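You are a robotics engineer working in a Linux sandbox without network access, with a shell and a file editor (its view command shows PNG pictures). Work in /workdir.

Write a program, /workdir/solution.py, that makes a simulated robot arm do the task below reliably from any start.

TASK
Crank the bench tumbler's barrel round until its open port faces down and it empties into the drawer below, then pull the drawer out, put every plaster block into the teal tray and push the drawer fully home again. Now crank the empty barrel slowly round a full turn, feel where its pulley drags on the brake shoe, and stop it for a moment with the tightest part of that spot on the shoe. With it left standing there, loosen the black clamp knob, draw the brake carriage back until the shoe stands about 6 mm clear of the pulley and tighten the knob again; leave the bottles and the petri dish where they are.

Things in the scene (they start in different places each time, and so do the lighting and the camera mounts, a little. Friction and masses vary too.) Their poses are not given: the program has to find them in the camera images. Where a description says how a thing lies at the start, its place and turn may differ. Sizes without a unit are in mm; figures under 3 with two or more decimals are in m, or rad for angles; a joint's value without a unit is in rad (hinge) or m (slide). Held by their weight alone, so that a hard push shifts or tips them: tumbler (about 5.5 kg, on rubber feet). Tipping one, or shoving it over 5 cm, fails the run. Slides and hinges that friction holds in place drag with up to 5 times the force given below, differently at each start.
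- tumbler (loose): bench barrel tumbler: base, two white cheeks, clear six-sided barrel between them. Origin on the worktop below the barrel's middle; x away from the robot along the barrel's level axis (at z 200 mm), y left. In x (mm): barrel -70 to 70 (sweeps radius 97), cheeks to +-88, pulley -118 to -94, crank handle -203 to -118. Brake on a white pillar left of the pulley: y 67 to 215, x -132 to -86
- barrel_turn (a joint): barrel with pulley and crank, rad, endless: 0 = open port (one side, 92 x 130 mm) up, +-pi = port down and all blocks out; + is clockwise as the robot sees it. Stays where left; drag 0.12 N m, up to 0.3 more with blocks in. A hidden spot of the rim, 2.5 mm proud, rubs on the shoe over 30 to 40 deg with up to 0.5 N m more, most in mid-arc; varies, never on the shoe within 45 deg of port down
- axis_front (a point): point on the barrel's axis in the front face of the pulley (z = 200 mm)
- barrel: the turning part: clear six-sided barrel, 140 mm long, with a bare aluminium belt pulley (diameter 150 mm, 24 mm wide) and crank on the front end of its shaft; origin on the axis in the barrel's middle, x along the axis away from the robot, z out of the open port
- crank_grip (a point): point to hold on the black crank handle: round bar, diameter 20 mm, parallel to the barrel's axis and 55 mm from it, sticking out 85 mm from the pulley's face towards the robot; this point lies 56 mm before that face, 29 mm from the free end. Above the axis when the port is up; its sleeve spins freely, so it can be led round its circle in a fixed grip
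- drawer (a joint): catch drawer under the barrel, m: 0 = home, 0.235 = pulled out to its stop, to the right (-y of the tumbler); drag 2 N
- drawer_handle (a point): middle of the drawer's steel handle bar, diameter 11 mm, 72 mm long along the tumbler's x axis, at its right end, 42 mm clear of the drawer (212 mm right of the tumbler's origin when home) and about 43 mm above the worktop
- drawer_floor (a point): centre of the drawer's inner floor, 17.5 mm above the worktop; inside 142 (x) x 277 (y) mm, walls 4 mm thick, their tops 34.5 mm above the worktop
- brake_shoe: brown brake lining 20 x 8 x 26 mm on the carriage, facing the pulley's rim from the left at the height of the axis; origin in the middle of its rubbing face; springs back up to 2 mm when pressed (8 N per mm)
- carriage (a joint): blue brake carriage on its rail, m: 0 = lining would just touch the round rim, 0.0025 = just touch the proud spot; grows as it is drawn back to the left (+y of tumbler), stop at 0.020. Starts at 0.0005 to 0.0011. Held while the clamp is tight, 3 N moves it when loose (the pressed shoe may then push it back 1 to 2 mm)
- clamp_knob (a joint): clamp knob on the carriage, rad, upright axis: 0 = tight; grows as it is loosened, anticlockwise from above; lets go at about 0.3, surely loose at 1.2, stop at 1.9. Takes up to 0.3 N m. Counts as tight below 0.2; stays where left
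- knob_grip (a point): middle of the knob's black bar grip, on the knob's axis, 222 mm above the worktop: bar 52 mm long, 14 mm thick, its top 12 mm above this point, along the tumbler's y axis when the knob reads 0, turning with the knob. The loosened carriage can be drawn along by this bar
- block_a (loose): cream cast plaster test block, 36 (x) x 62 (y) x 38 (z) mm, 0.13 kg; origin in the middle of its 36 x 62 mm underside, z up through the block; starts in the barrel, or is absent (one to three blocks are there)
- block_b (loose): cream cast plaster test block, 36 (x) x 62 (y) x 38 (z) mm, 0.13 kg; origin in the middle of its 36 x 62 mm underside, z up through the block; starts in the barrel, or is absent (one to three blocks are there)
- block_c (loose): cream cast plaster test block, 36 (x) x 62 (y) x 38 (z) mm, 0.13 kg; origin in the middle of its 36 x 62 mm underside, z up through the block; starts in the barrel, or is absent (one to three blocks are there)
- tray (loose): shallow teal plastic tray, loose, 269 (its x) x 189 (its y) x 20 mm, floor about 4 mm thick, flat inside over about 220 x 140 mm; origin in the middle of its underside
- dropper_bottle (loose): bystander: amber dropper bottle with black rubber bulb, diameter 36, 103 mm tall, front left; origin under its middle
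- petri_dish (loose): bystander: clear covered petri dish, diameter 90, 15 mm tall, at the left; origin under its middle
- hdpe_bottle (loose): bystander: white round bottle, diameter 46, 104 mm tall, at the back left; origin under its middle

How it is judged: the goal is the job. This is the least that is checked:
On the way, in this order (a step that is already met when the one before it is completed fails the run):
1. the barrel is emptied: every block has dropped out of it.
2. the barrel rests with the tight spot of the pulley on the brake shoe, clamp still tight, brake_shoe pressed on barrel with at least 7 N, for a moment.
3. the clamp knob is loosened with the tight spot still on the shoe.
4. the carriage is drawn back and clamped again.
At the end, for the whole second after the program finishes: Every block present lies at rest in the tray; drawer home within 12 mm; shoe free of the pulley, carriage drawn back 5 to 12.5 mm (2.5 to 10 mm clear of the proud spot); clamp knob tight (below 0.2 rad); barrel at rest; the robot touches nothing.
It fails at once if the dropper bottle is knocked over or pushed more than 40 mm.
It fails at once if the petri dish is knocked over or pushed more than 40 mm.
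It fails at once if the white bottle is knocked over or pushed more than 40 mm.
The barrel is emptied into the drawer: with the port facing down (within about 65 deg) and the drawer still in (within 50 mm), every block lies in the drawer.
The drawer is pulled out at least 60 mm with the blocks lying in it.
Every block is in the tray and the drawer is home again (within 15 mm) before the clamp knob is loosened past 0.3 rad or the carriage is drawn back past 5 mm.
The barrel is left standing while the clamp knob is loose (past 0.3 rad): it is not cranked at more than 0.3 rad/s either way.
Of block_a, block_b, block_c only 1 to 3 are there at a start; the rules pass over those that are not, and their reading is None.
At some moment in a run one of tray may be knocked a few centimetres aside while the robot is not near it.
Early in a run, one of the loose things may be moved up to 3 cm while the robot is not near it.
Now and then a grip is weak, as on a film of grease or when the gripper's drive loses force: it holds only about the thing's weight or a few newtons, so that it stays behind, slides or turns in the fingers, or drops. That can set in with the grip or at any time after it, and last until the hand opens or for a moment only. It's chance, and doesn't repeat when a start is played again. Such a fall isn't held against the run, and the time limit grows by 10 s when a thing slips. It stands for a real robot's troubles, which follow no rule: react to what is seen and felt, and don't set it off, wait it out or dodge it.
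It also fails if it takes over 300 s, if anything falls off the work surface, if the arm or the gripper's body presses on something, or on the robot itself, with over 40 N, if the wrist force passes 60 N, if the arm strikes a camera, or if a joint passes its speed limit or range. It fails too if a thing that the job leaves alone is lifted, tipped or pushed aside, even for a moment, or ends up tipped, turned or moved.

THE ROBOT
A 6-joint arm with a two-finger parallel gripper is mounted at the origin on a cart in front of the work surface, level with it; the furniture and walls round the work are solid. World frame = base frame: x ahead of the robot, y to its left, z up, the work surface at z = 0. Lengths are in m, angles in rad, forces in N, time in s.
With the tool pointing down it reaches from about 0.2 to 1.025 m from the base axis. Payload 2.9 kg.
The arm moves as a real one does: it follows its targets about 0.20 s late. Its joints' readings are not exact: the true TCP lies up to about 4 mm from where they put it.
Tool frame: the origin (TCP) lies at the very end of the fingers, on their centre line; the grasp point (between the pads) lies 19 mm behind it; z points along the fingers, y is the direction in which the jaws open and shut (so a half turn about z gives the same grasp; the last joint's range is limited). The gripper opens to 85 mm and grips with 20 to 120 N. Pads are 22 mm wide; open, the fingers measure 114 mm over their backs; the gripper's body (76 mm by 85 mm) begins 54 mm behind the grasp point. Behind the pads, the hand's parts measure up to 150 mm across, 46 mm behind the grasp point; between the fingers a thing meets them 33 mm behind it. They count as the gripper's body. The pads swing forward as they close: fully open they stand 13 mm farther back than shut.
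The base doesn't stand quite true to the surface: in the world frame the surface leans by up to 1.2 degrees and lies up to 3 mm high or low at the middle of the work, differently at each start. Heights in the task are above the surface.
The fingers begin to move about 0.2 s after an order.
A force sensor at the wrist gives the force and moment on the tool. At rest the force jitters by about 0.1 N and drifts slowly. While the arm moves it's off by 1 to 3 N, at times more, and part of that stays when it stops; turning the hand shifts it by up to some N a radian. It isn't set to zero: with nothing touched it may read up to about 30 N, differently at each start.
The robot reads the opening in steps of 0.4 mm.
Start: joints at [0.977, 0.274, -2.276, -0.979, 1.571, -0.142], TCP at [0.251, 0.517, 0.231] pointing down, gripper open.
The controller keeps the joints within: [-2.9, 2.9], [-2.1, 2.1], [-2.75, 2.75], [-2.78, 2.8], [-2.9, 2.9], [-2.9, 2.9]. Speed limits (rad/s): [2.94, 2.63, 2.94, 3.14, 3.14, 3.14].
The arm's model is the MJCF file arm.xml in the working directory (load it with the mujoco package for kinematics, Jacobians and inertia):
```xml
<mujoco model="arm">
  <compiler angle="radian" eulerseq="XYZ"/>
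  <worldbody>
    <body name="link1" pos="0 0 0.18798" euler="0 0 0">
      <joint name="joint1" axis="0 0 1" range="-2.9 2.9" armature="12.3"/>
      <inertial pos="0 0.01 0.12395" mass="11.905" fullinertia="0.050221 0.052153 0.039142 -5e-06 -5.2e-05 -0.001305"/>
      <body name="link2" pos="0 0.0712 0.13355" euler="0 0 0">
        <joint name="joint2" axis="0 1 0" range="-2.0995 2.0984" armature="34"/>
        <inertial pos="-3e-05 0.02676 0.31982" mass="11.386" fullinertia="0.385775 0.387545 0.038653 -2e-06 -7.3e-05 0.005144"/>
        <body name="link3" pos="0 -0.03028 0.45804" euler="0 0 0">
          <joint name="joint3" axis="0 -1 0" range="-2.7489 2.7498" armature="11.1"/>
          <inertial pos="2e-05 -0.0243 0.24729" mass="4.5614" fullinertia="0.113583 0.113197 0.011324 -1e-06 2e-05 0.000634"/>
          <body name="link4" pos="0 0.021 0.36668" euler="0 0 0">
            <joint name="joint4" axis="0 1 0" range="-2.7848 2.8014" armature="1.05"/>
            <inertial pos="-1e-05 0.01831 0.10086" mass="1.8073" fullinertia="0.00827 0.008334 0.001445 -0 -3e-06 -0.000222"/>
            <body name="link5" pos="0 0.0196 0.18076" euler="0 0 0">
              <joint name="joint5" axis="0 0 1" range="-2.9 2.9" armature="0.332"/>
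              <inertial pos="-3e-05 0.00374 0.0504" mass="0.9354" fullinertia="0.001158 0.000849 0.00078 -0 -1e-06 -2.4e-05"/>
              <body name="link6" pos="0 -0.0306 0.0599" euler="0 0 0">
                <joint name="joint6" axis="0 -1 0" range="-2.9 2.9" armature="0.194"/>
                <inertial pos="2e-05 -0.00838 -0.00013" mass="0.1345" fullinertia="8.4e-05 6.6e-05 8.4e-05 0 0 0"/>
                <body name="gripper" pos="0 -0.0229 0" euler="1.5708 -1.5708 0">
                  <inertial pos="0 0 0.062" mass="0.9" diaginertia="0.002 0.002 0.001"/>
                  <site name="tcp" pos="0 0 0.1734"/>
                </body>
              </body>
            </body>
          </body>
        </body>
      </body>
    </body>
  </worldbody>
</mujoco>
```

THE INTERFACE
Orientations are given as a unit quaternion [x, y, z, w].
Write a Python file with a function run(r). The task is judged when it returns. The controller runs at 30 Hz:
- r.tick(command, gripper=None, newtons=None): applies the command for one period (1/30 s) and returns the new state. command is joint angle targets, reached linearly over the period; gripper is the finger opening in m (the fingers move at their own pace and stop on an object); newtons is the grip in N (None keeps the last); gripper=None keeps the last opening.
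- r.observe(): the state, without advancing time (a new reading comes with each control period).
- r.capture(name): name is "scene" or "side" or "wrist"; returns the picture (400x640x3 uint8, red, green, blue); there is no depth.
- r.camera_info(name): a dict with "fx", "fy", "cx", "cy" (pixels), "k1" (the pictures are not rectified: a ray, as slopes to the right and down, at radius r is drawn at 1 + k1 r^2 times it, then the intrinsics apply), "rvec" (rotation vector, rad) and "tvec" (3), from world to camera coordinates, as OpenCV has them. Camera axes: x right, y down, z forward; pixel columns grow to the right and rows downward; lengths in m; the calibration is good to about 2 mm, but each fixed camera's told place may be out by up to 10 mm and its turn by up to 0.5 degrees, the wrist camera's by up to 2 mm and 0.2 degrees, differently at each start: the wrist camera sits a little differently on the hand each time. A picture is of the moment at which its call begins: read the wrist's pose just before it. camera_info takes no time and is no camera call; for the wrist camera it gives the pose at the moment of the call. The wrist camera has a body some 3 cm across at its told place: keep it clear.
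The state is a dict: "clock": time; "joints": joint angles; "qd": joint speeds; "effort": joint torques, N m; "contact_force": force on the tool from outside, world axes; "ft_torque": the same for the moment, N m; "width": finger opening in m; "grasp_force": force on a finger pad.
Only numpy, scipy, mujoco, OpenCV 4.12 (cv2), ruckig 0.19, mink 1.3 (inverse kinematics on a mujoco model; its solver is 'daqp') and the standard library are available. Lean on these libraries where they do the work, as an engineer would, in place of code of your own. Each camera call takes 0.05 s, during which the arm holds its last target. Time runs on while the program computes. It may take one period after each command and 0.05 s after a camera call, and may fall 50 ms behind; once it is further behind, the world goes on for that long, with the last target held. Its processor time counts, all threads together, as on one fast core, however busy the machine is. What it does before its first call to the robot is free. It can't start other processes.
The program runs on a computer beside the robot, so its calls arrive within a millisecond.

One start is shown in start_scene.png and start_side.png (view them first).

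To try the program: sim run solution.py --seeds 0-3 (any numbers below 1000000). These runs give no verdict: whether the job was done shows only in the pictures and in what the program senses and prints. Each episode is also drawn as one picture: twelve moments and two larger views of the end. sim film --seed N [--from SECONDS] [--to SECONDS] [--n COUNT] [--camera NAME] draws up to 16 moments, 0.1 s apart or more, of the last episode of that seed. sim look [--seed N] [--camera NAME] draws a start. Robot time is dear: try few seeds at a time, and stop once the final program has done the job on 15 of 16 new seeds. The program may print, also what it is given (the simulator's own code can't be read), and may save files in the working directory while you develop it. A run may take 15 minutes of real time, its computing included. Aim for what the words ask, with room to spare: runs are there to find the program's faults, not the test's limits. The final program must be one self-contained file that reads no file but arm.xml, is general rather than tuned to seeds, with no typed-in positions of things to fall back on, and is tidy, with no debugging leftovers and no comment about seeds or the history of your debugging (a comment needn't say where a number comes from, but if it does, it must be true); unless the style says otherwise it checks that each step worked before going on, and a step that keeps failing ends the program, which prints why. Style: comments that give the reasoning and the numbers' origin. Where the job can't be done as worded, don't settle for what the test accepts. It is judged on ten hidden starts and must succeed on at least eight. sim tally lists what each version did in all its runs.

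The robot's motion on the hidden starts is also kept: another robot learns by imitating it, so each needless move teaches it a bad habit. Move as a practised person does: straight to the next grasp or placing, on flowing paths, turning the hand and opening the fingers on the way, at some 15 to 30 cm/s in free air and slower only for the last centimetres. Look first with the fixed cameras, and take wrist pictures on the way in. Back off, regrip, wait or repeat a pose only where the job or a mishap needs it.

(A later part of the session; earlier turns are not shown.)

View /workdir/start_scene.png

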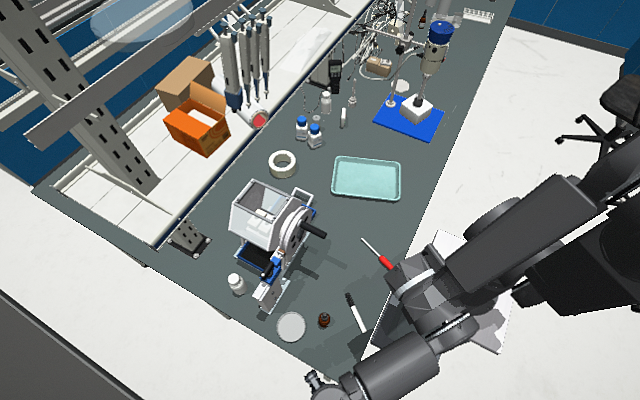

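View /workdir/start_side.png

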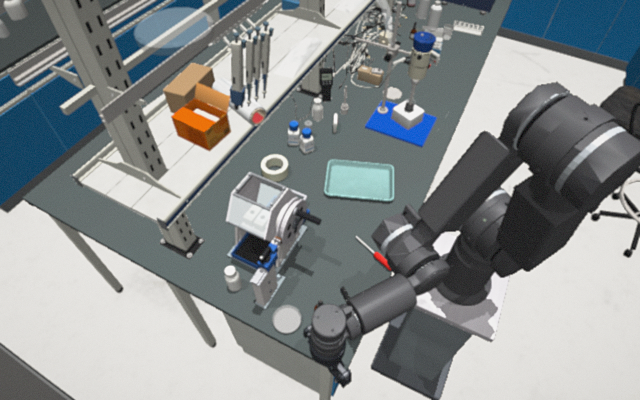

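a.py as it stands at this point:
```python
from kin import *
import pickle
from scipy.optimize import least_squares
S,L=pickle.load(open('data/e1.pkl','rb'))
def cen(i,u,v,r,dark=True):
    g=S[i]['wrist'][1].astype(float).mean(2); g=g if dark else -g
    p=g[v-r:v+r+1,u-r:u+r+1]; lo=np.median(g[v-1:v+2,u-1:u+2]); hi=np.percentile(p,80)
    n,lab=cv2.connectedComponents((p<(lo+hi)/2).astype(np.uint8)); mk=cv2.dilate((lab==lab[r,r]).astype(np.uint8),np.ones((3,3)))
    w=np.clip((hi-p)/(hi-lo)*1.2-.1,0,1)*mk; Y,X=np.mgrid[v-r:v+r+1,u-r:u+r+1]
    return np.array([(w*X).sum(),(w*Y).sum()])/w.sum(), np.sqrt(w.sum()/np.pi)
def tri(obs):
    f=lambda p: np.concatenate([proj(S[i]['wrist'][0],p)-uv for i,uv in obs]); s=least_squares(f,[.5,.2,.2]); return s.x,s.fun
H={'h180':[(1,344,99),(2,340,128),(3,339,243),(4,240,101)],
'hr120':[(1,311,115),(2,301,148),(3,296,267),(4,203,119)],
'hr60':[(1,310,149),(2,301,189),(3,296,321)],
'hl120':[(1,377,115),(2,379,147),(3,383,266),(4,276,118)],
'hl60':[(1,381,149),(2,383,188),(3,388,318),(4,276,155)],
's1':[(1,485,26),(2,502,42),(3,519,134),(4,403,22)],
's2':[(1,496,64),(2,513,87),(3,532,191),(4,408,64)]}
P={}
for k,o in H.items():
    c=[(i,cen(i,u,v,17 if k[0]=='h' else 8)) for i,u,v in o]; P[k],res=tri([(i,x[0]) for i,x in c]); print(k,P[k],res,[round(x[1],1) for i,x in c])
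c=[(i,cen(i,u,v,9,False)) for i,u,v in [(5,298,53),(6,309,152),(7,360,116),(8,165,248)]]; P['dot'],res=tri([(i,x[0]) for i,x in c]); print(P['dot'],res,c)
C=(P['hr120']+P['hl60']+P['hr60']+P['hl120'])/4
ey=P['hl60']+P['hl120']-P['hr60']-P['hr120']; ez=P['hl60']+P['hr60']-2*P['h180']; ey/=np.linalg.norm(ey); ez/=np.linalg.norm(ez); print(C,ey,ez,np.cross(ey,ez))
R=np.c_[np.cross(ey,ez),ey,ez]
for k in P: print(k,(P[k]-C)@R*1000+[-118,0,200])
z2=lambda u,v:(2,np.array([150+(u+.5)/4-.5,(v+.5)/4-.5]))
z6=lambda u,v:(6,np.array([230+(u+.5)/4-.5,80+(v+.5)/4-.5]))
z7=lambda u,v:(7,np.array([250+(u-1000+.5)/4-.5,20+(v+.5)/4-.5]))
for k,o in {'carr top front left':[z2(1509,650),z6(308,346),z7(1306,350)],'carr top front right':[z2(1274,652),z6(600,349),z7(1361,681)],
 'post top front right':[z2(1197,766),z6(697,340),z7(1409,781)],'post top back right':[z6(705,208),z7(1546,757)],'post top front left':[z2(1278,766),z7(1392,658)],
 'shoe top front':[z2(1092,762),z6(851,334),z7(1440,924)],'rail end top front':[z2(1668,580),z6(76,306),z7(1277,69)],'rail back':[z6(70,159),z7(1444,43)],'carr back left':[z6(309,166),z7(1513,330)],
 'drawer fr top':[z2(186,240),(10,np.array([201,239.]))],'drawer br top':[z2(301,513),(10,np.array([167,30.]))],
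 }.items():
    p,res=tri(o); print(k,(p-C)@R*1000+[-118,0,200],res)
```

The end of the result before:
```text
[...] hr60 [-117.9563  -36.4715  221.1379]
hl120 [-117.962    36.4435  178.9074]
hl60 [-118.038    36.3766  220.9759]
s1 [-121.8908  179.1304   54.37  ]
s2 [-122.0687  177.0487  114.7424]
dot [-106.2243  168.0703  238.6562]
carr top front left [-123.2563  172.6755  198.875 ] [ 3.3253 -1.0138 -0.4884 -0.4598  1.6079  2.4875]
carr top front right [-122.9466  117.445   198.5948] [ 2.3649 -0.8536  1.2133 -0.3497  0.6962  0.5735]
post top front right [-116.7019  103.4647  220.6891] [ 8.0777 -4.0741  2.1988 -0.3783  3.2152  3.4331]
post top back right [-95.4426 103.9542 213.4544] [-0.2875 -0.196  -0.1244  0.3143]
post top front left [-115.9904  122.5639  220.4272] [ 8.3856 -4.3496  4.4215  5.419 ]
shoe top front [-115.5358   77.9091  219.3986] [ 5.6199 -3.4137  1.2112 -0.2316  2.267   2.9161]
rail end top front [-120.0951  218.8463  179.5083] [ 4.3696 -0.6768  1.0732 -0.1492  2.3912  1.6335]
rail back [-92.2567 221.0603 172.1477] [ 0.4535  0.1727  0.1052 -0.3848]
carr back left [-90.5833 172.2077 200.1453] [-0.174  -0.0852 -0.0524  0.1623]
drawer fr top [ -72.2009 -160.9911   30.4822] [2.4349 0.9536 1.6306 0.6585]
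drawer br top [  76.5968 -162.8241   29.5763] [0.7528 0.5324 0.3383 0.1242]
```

```bash
cd /workdir; mkdir -p src; cat > src/p0.py <<'E'
"""Empty the bench tumbler into its drawer, move the blocks to the tray and set the brake shoe clear.

Every thing is found by fitting its known outline to the pictures: roughly with the fixed cameras, then
finely with the wrist camera on the way in.  The wrist camera shares the arm's joint errors, so a thing
is always measured again in the posture that will grip it.  Whenever the hand holds a part of the
tumbler it gives way to the forces across that part's path.
"""
import itertools
import time

import cv2
import mink
import mujoco
import numpy as np
import ruckig
from scipy.ndimage import gaussian_filter1d
from scipy.spatial.transform import Rotation

cv2.setNumThreads(1)  # the time of all threads is charged, so more threads gain nothing

DT = 1 / 30
X, Y, Z = np.eye(3)


class Failure(Exception):
    """A step that cannot be made to work; the text says why."""


# ---------------------------------------------------------------------------------------------- geometry

def turn(rotvec):
    return cv2.Rodrigues(np.asarray(rotvec, float))[0]


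def wrap(angle):
    return (angle + np.pi) % (2 * np.pi) - np.pi


def unit(v):
    return v / np.linalg.norm(v)


def box(xs, ys, zs):
    """Corners of a box whose extents are given in mm."""
    return np.array(list(itertools.product(xs, ys, zs))) / 1000


def disc(centre, radius, normal, n=16):
    """Corners of a polygon that stands for a circle, in mm, square to one of the axes."""
    a = np.arange(n)[:, None] * 2 * np.pi / n
    ring = np.cos(a) * np.roll(normal, 1) + np.sin(a) * np.roll(normal, 2)
    return (np.array(centre) + radius * ring) / 1000


class Frame:
    """A rigid placing, from the six numbers x, y, z, lean about x, lean about y, yaw."""

    def __init__(self, p):
        self.p = np.array(p[:6], float)
        self.origin = self.p[:3]
        self.R = turn([p[3], p[4], 0]) @ turn(p[5] * Z)

    def __call__(self, points):
        return np.asarray(points) @ self.R.T + self.origin

    def local(self, points):
        return (np.asarray(points) - self.origin) @ self.R

E
cat > src/p1.py <<'E'

# ------------------------------------------------------------------------------------------------ vision

# Colour cues, each high on the parts it is named for.  They are differences of channels, so that shadows
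# weaken an edge but do not move it.
CUES = {
    "bright": lambda r, g, b: (r + g + b) / 3,
    "dark": lambda r, g, b: -(r + g + b) / 3,
    "blue": lambda r, g, b: b - (r + g) / 2,
    "not blue": lambda r, g, b: (r + g) / 2 - b,
    "teal": lambda r, g, b: g - r - np.maximum(b - g, 0),
}


class View:
    """A picture with its camera's calibration."""

    def __init__(self, image, info):
        self.image = image
        self.R, self.t = turn(info["rvec"]), np.asarray(info["tvec"], float)
        self.eye = -self.R.T @ self.t
        self.focal = np.array([info["fx"], info["fy"]])
        self.centre = np.array([info["cx"], info["cy"]])
        self.k1 = info["k1"]
        self.clear = np.ones(image.shape[:2], np.float32)  # 0 where the hand hides the scene
        self.cues = {}

    def cue(self, name):
        if name not in self.cues:
            self.cues[name] = CUES[name](*cv2.split(self.image.astype(np.float32)))
        return self.cues[name]

    def project(self, points):
        c = points @ self.R.T + self.t
        s = np.clip(c[..., :2] / np.maximum(c[..., 2:], 1e-3), -2, 2)
        return s * (1 + self.k1 * (s * s).sum(-1, keepdims=True)) * self.focal + self.centre

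    def on_level(self, pixels, z):
        """Where the rays of these pixels meet the level plane at height z."""
        seen = s = (np.asarray(pixels, float) - self.centre) / self.focal
        for _ in range(4):
            s = seen / (1 + self.k1 * (s * s).sum(-1, keepdims=True))
        ray = np.concatenate([s, np.ones_like(s[..., :1])], -1) @ self.R
        return self.eye + ray * (z - self.eye[2]) / ray[..., 2:]


def sample(image, pixels):
    """An image's values at an n x m x 2 array of pixels; 0 outside it."""
    return cv2.remap(image, pixels.astype(np.float32), None, cv2.INTER_LINEAR)


def find_edges(view, cue, corners, reach):
    """Walk round the convex outline of projected corners and look across it for the cue's outward drop.

    Returns for each station in sight its two corners, its place between them, the outward normal, how
    far out the edge lies, and whether there is one.
    """
    a = cv2.convexHull(corners.astype(np.float32), returnPoints=False)[:, 0]
    b = np.roll(a, -1)
    side = corners[b] - corners[a]
    length = np.linalg.norm(side, axis=1) + 1e-9
    ends = np.cumsum(length)
    along = np.linspace(0, ends[-1], int(np.clip(ends[-1] / 4, 12, 150)), endpoint=False) + 0.5
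    k = np.minimum(np.searchsorted(ends, along), len(a) - 1)
    share = 1 - (ends[k] - along) / length[k]
    normal = side[k, ::-1] * [1, -1] / length[k, None]
    station = corners[a[k]] + share[:, None] * side[k]
    steps = np.arange(-reach - 2, reach + 3)
    line = station[:, None] + steps[:, None] * normal[:, None]
    profile = sample(view.cue(cue), line)
    drop = profile[:, :-2] - profile[:, 2:]
    # Of two like edges the nearer is the likelier.
    best = 1 + np.argmax(drop[:, 1:-1] / (1 + (steps[2:-2] / reach) ** 2), axis=1)
    before, peak, after = (drop[np.arange(len(best)), best + i] for i in (-1, 0, 1))
    offset = steps[best + 1] + 0.5 * (before - after) / np.minimum(before - 2 * peak + after, -1e-6)
    found = (peak > 10) & (peak >= before) & (peak >= after)  # 10 grey levels: well above the noise
    keep = sample(view.clear, line).min(axis=1) > 0.99
    return tuple(v[keep] for v in (a[k], b[k], share, normal, offset, found))


def fit_outlines(views, model, start, spread, reaches=(8, 5, 3, 2), pace=lambda: None):
    """Adjust a model's parameters until its outlines lie on the pictures' edges.

    model(parameters) lists convex parts as (cue, corners in the world).  spread says how far each
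    parameter may be from its start (0 holds it); reaches are the search lengths of the rounds, in pixels.
    Returns the parameters and, for each part, the share of its outline in sight that met an edge.
    """
    start, spread = np.array(start, float), np.array(spread, float)
    free = np.flatnonzero(spread)
    x = start.copy()
    for reach in reaches:
        parts = model(x)
        nudged = [x + 1e-4 * (np.arange(len(x)) == i) for i in free]
        corners = np.array([np.vstack([c for _, c in p]) for p in [parts, *map(model, nudged)]])
        first = np.cumsum([0] + [len(c) for _, c in parts])
        rows, misses = [], []
        met, tried = np.zeros((2, len(parts)))
        for view in views:
            pixels = view.project(corners)
            slope = (pixels[1:] - pixels[0]) / 1e-4 * spread[free, None, None]
            for i, (cue, _) in enumerate(parts):
                a, b, share, normal, offset, found = find_edges(view, cue, pixels[0, first[i]:first[i + 1]], reach)
                moved = slope[:, first[i] + a] * (1 - share[:, None]) + slope[:, first[i] + b] * share[:, None]
                rows.append((moved * normal).sum(-1).T[found])
                misses.append(offset[found])
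                met[i] += np.sum(found & (np.abs(offset) < 1.5))
                tried[i] += len(found)
            pace()
        # One Gauss-Newton step, reweighted so that the edges of other things drop out.
        J, miss = np.vstack(rows), np.concatenate(misses)
        drift = (x - start)[free] / spread[free]
        step = np.zeros(len(free))
        for scale in (reach, reach / 2, reach / 3, reach / 4):
            weighted = J.T / (1 + ((miss - J @ step) / scale) ** 2) ** 2
            step = np.linalg.solve(weighted @ J + np.eye(len(free)), weighted @ miss - drift)
        x[free] += step * spread[free]
    return x, met / np.maximum(tried, 1)

E
cat > lib.py <<'E'
import pickle,glob
exec(''.join(open(f).read() for f in sorted(glob.glob('src/p*.py'))))
np.set_printoptions(precision=4,suppress=True,linewidth=170)
def draw(view,parts,k=3,col=(255,0,0)):
    im=cv2.resize(view.image,None,fx=k,fy=k,interpolation=cv2.INTER_CUBIC)
    for c,P in parts:
        h=cv2.convexHull(((view.project(P)+.5)*k-.5).astype(np.float32))
        cv2.polylines(im,[(h*16).astype(np.int32)],True,col,1,cv2.LINE_AA,4)
    return im
def save(ims,cols=1,name='v.png'):
    ims=list(ims)
    while len(ims)%cols: ims.append(ims[0]*0)
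    cv2.imwrite(name,np.vstack([np.hstack(ims[i:i+cols]) for i in range(0,len(ims),cols)])[...,::-1])
E
cat > a.py <<'E'
from lib import *
S,L=pickle.load(open('data/e1.pkl','rb'))
V=[View(s['wrist'][1],s['wrist'][0]) for s in S]
for v in V: v.clear[250:,80:]=0
def drawer(F,y0=-164.5,y1=120.5,zb=13.5,hx=75):
    return ('blue',F(box((-hx,hx),(y0,y1),(zb,34.5))))
names='ang holeR holer hubr sy sz1 sz2 sx sr y0 y1 zb hx cx0 cx1 cy0 cy1 cz0 cz1 px0 px1 py0 py1 pz0 pz1 hubx'.split()
d0=np.array([-.034,42,10.5,20,174,48.3,108.7,-122,4.5,-164.5,120.5,13.5,75,-123,-89,117.5,172.5,165,194,-116,-96,104,123,180,214,-118.])
def model(x):
    F=Frame(x); g=dict(zip(names,x[6:])); P=[]
    for k in range(1,6):
        a=g['ang']+k*np.pi/3; P.append(('dark',F(disc((-118,-g['holeR']*np.sin(a),200+g['holeR']*np.cos(a)),g['holer'],X))))
    P.append(('dark',F(disc((g['hubx'],0,200),g['hubr'],X,24))))
    for z in ('sz1','sz2'): P.append(('dark',F(disc((g['sx'],g['sy'],g[z]),g['sr'],X))))
    a=g['ang']; P.append(('dark',F(np.vstack([disc((xx,-55*np.sin(a),200+55*np.cos(a)),10,X) for xx in (-203,-122)]))))
    P.append(drawer(F,g['y0'],g['y1'],g['zb'],g['hx']))
    P.append(('blue',F(box((g['cx0'],g['cx1']),(g['cy0'],g['cy1']),(g['cz0'],g['cz1'])))))
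    P.append(('blue',F(box((g['px0'],g['px1']),(g['py0'],g['py1']),(g['pz0'],g['pz1'])))))
    return P
x0=np.r_[.502+.1175,.1565+.0103,-.001,0.009,.012,.0875,d0]
sp=np.r_[.005,.005,.005,.02,.02,.02,.05,np.ones(len(d0)-1)*3]; sp[6+names.index('hx')]=.1;sp[6+names.index('y0')]=.1
x,q=fit_outlines(V[1:5],model,x0,sp,(6,5,4,3,3,2,2))
print(x[:6],q); print({n:round(float(v),3) for n,v in zip(names,x[6:])})
save([draw(V[i],model(x))[:900,400:1900] for i in (2,4)])
E
python3 a.py
```

View /workdir/v.png

```text
[ 0.6165  0.1637 -0.0009 -0.0089  0.0136  0.0756] [0.74   0.8511 0.8246 0.8478 0.9796 0.6452 0.9167 0.8125 0.5565 0.4609 0.5069 0.593 ]
{'ang': -0.017, 'holeR': 41.988, 'holer': 11.024, 'hubr': 20.681, 'sy': 176.55, 'sz1': 50.468, 'sz2': 110.37, 'sx': -122.125, 'sr': 5.218, 'y0': -164.525, 'y1': 119.003, 'zb': 12.8, 'hx': 74.997, 'cx0': -122.793, 'cx1': -89.139, 'cy0': 117.85, 'cy1': 171.669, 'cz0': 166.213, 'cz1': 194.844, 'px0': -116.692, 'px1': -95.023, 'py0': 103.495, 'py1': 123.853, 'pz0': 184.193, 'pz1': 213.456, 'hubx': -121.083}
```

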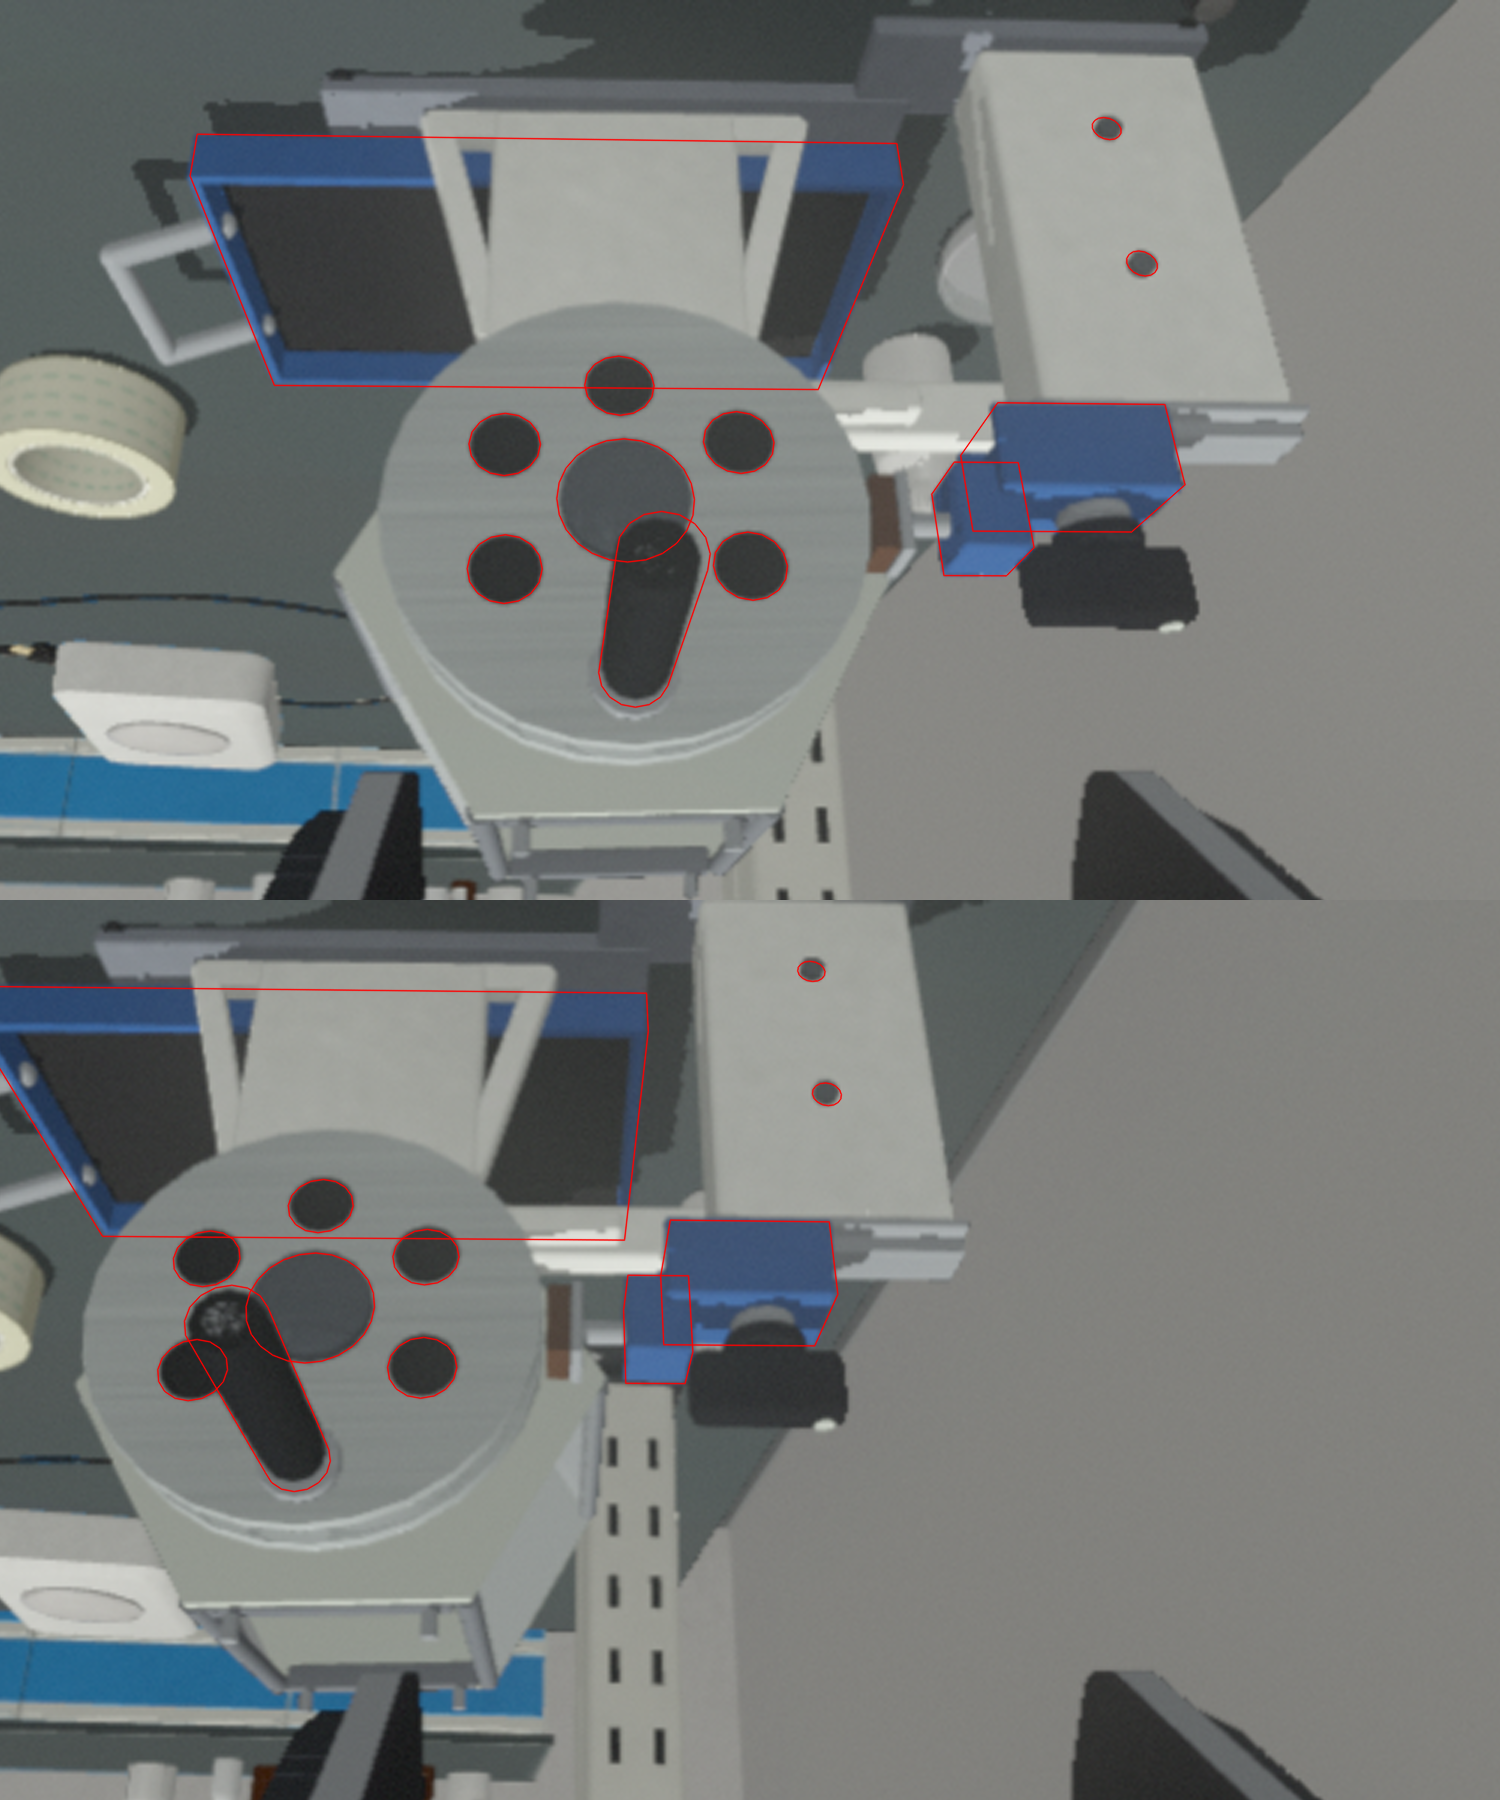

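```bash
cd /workdir; cat > src/p2.py <<'E'

# ----------------------------------------------------------------------------------------------- tumbler
# Sizes are in the tumbler's frame.  Those the task does not give were measured in wrist pictures.

CRANK_RADIUS = 0.055
CRANK_AXIS = np.array([-0.178, 0, 0.200])  # 4 mm outside the given grip point: the free end clears the palm
DRAWER_TRAVEL = 0.235
DRAWER_HANDLE = np.array([0, -0.212, 0.043])
DRAWER_FLOOR_Z, DRAWER_RIM_Z = 0.0175, 0.0345
KNOB = np.array([-0.106, 0.149, 0.222])  # with the carriage at 0

# Spots of sure colour (mm), enough to tell the tumbler from the clutter in a picture.
MARKS = {
    "blue": [(-122, y, 190) for y in (125, 140, 155, 168)] + [(-110, 113, 213), (-116, 113, 200)]
    + [(x, 118, 32) for x in (-30, 0, 30, 60)] + [(-75, y, 26) for y in (-150, -110, 105)],
    "dark": [(-106, y, 228) for y in (132, 145, 158)] + [(x, 0, 255) for x in (-140, -165, -190)]
    + [(0, 95, 18), (40, 95, 18), (0, -130, 18)],
    "bright": [(-106, 190, 176), (-106, 208, 176), (-122, 155, 80), (-122, 200, 80), (-122, 176, 140),
               (-118, 62, 215), (-118, -62, 215), (-88, 0, 50)] + [(x, 73, 242) for x in (-45, 0, 45)],
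}
MARK_LEVELS = {"blue": (15, 45), "dark": (-75, -45), "bright": (95, 135)}  # a cue's "surely not" and "surely"


def spoke(angle):
    """Direction from the barrel's axis to the crank handle."""
    return np.array([0, -np.sin(angle), np.cos(angle)])


def drawer_outline(travel):
    return box((-75, 75), (-164.5, 119.5), (13, 34.5)) - travel * Y


def carriage_outlines(travel):
    return [box((-123, -89), (117, 171), (166, 195)) + travel * Y,
            box((-117, -95), (103, 123), (184, 213.5)) + travel * Y]


def pulley_outlines(angle):
    """The five dark holes in the pulley's face, and last the crank handle, which stands on the sixth place."""
    axis = np.array([0, 0, 200])
    holes = [disc(axis - 118 * X + 42 * spoke(angle + k * np.pi / 3), 11, X) for k in range(1, 6)]
    ends = [disc(axis + x * X + 55 * spoke(angle), 9.5, X) for x in (-202, -122)]
    return holes + [np.vstack(ends)]


FRONT_DISCS = [disc((-121, 0, 200), 20.5, X, 24), disc((-122, 176, 50), 5, X), disc((-122, 176, 110), 5, X)]


def front_model(p):
    """The tumbler from the crank's side; p is its frame, then the barrel's turn and the drawer's travel."""
    frame = Frame(p)
    return ([("dark", frame(c)) for c in pulley_outlines(p[6]) + FRONT_DISCS]
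            + [("blue", frame(c)) for c in carriage_outlines(0.0008) + [drawer_outline(p[7])]])


def search_tumbler(views, around, xs, ys, yaws, blur):
    """The frame, among these shifts and turns of `around`, that puts the most marks on their colours.

    Returns it with the share of the marks that agree.
    """
    shifts = np.array(list(itertools.product(xs, ys, [0])))
    frames = [Frame(np.r_[around.p[:5], around.p[5] + yaw]) for yaw in yaws]
    score = np.zeros((len(frames), len(shifts)))
    for view, (cue, marks) in itertools.product(views, MARKS.items()):
        no, yes = MARK_LEVELS[cue]
        like = cv2.GaussianBlur(np.clip((view.cue(cue) - no) / (yes - no), 0, 1) * view.clear, (0, 0), blur)
        for i, frame in enumerate(frames):
            spots = frame(np.array(marks) / 1000) + shifts[:, None]
            score[i] += sample(like, view.project(spots)).mean(axis=1)
    i, j = np.unravel_index(score.argmax(), score.shape)
    return Frame(frames[i].p + np.r_[shifts[j], 0, 0, 0]), score.max() / (len(views) * len(MARKS))


def search_barrel_turn(view, frame):
    """The barrel's turn, in -pi to pi, that puts the pulley's holes and the handle on the darkest pixels."""
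    angles = np.radians(np.arange(-180, 180, 4))
    spots = [[x * X + 0.2 * Z + CRANK_RADIUS * spoke(a) for x in np.linspace(-0.125, -0.195, 5)]
             + [-0.118 * X + 0.2 * Z + 0.042 * spoke(a + k * np.pi / 3) for k in range(1, 6)] for a in angles]
    grey = np.where(view.clear > 0, view.cue("bright"), np.float32(90))
    darkness = sample(np.maximum(120 - cv2.GaussianBlur(grey, (0, 0), 3), 0), view.project(frame(spots)))
    return angles[darkness.sum(axis=1).argmax()]


def locate_tumbler(views):
    """Search the bench within the arm's reach in the fixed cameras' pictures; good to about 15 mm."""
    rough, _ = search_tumbler(views, Frame(np.zeros(6)), np.arange(0.35, 0.9, 0.014), np.arange(-0.4, 0.4, 0.014),
                              np.radians(np.arange(-24, 25, 8)), 3)
    near = np.arange(-0.02, 0.021, 0.004)
    return search_tumbler(views, rough, near, near, np.radians(np.arange(-8, 9, 2)), 1.2)


def measure_front(view, guess, drawer, pace):
    """The tumbler's frame and the barrel's turn from a wrist picture of the pulley, or None."""
    near = np.arange(-0.048, 0.049, 0.004)  # it may have been moved 30 mm since the fixed cameras saw it
    frame, _ = search_tumbler([view], guess, near, near, [-0.06, 0, 0.06], 4)
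    pace()
    start = np.r_[frame.p, search_barrel_turn(view, frame), drawer]
    p, met = fit_outlines([view], front_model, start, [0.01, 0.01, 0.005, 0.015, 0.015, 0.06, 0.15, 0.002],
                          (14, 10, 6, 4, 3, 2), pace)
    return (Frame(p), p[6]) if np.sum(met[:5] > 0.6) >= 3 and met[5] > 0.3 else None

E
cat > a.py <<'E'
from lib import *
ims=[]
for s in range(16):
    D=pickle.load(open('data/g%d.pkl'%s,'rb')); V=[View(D[n],D[n+'_i']) for n in ('scene','side')]
    t=time.process_time(); F,sc=locate_tumbler(V); print(s,F.p,round(sc,2),round(time.process_time()-t,2))
    u,v=V[0].project(F([0,.02,.12])).astype(int)*3
    ims.append(draw(V[0],front_model(np.r_[F.p,0,0]))[v-200:v+230,u-200:u+250])
save(ims,4)
S,L=pickle.load(open('data/e1.pkl','rb'))
V=[View(s['wrist'][1],s['wrist'][0]) for s in S]
for v in V[1:5]:
  v.clear[250:,80:]=0
  for dd in ([0,0,0],[.03,.02,.05],[-.035,.02,-.08]):
    t=time.process_time(); o=measure_front(v,Frame([.62+dd[0],.16+dd[1],0,0,0,.1+dd[2]]),0,lambda:None); print(o and (o[0].p,round(o[1],3)),round(time.process_time()-t,3))
E
python3 a.py
```

View /workdir/v.png

```text
0 [ 0.562   0.166   0.      0.      0.     -0.0698] 0.73 0.19
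1 [0.622  0.166  0.     0.     0.     0.0698] 0.71 0.19
2 [0.66  0.164 0.    0.    0.    0.   ] 0.66 0.17
3 [0.602 0.16  0.    0.    0.    0.   ] 0.69 0.18
4 [ 0.614   0.17    0.      0.      0.     -0.0698] 0.66 0.17
5 [ 0.608   0.054   0.      0.      0.     -0.0349] 0.66 0.17
6 [0.626 0.048 0.    0.    0.    0.   ] 0.71 0.18
7 [ 0.6     0.062   0.      0.      0.     -0.0349] 0.64 0.18
8 [0.606  0.06   0.     0.     0.     0.0698] 0.51 0.19
9 [0.63   0.158  0.     0.     0.     0.0698] 0.59 0.17
10 [ 0.598   0.058   0.      0.      0.     -0.0349] 0.65 0.18
11 [ 0.638   0.052   0.      0.      0.     -0.0698] 0.59 0.17
12 [ 0.644   0.16    0.      0.      0.     -0.0349] 0.67 0.17
13 [0.554  0.188  0.     0.     0.     0.0698] 0.78 0.18
14 [0.59   0.106  0.     0.     0.     0.0698] 0.7 0.17
15 [ 0.586   0.136   0.      0.      0.     -0.0698] 0.68 0.17
(array([ 0.6165,  0.1648, -0.0007, -0.0054,  0.0139,  0.0796]), np.float64(-0.018)) 0.178
(array([ 0.6165,  0.1648, -0.0006, -0.0056,  0.0139,  0.0795]), np.float64(-0.018)) 0.083
(array([ 0.6165,  0.1648, -0.0007, -0.0055,  0.0139,  0.0796]), np.float64(-0.018)) 0.083
(array([ 0.6163,  0.1648, -0.0009, -0.0049,  0.0143,  0.0795]), np.float64(-0.019)) 0.119
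(array([ 0.6163,  0.1648, -0.0009, -0.005 ,  0.0144,  0.0796]), np.float64(-0.019)) 0.086
(array([ 0.6164,  0.1648, -0.0009, -0.005 ,  0.0142,  0.0795]), np.float64(-0.019)) 0.085
None 0.114
None 0.083
None 0.088
(array([ 0.6164,  0.1647, -0.0021, -0.0064,  0.0163,  0.0786]), np.float64(-0.02)) 0.128
(array([ 0.6164,  0.1647, -0.0021, -0.0064,  0.0163,  0.0785]), np.float64(-0.02)) 0.082
(array([ 0.6163,  0.1647, -0.0021, -0.0064,  0.0163,  0.0786]), np.float64(-0.02)) 0.082
```

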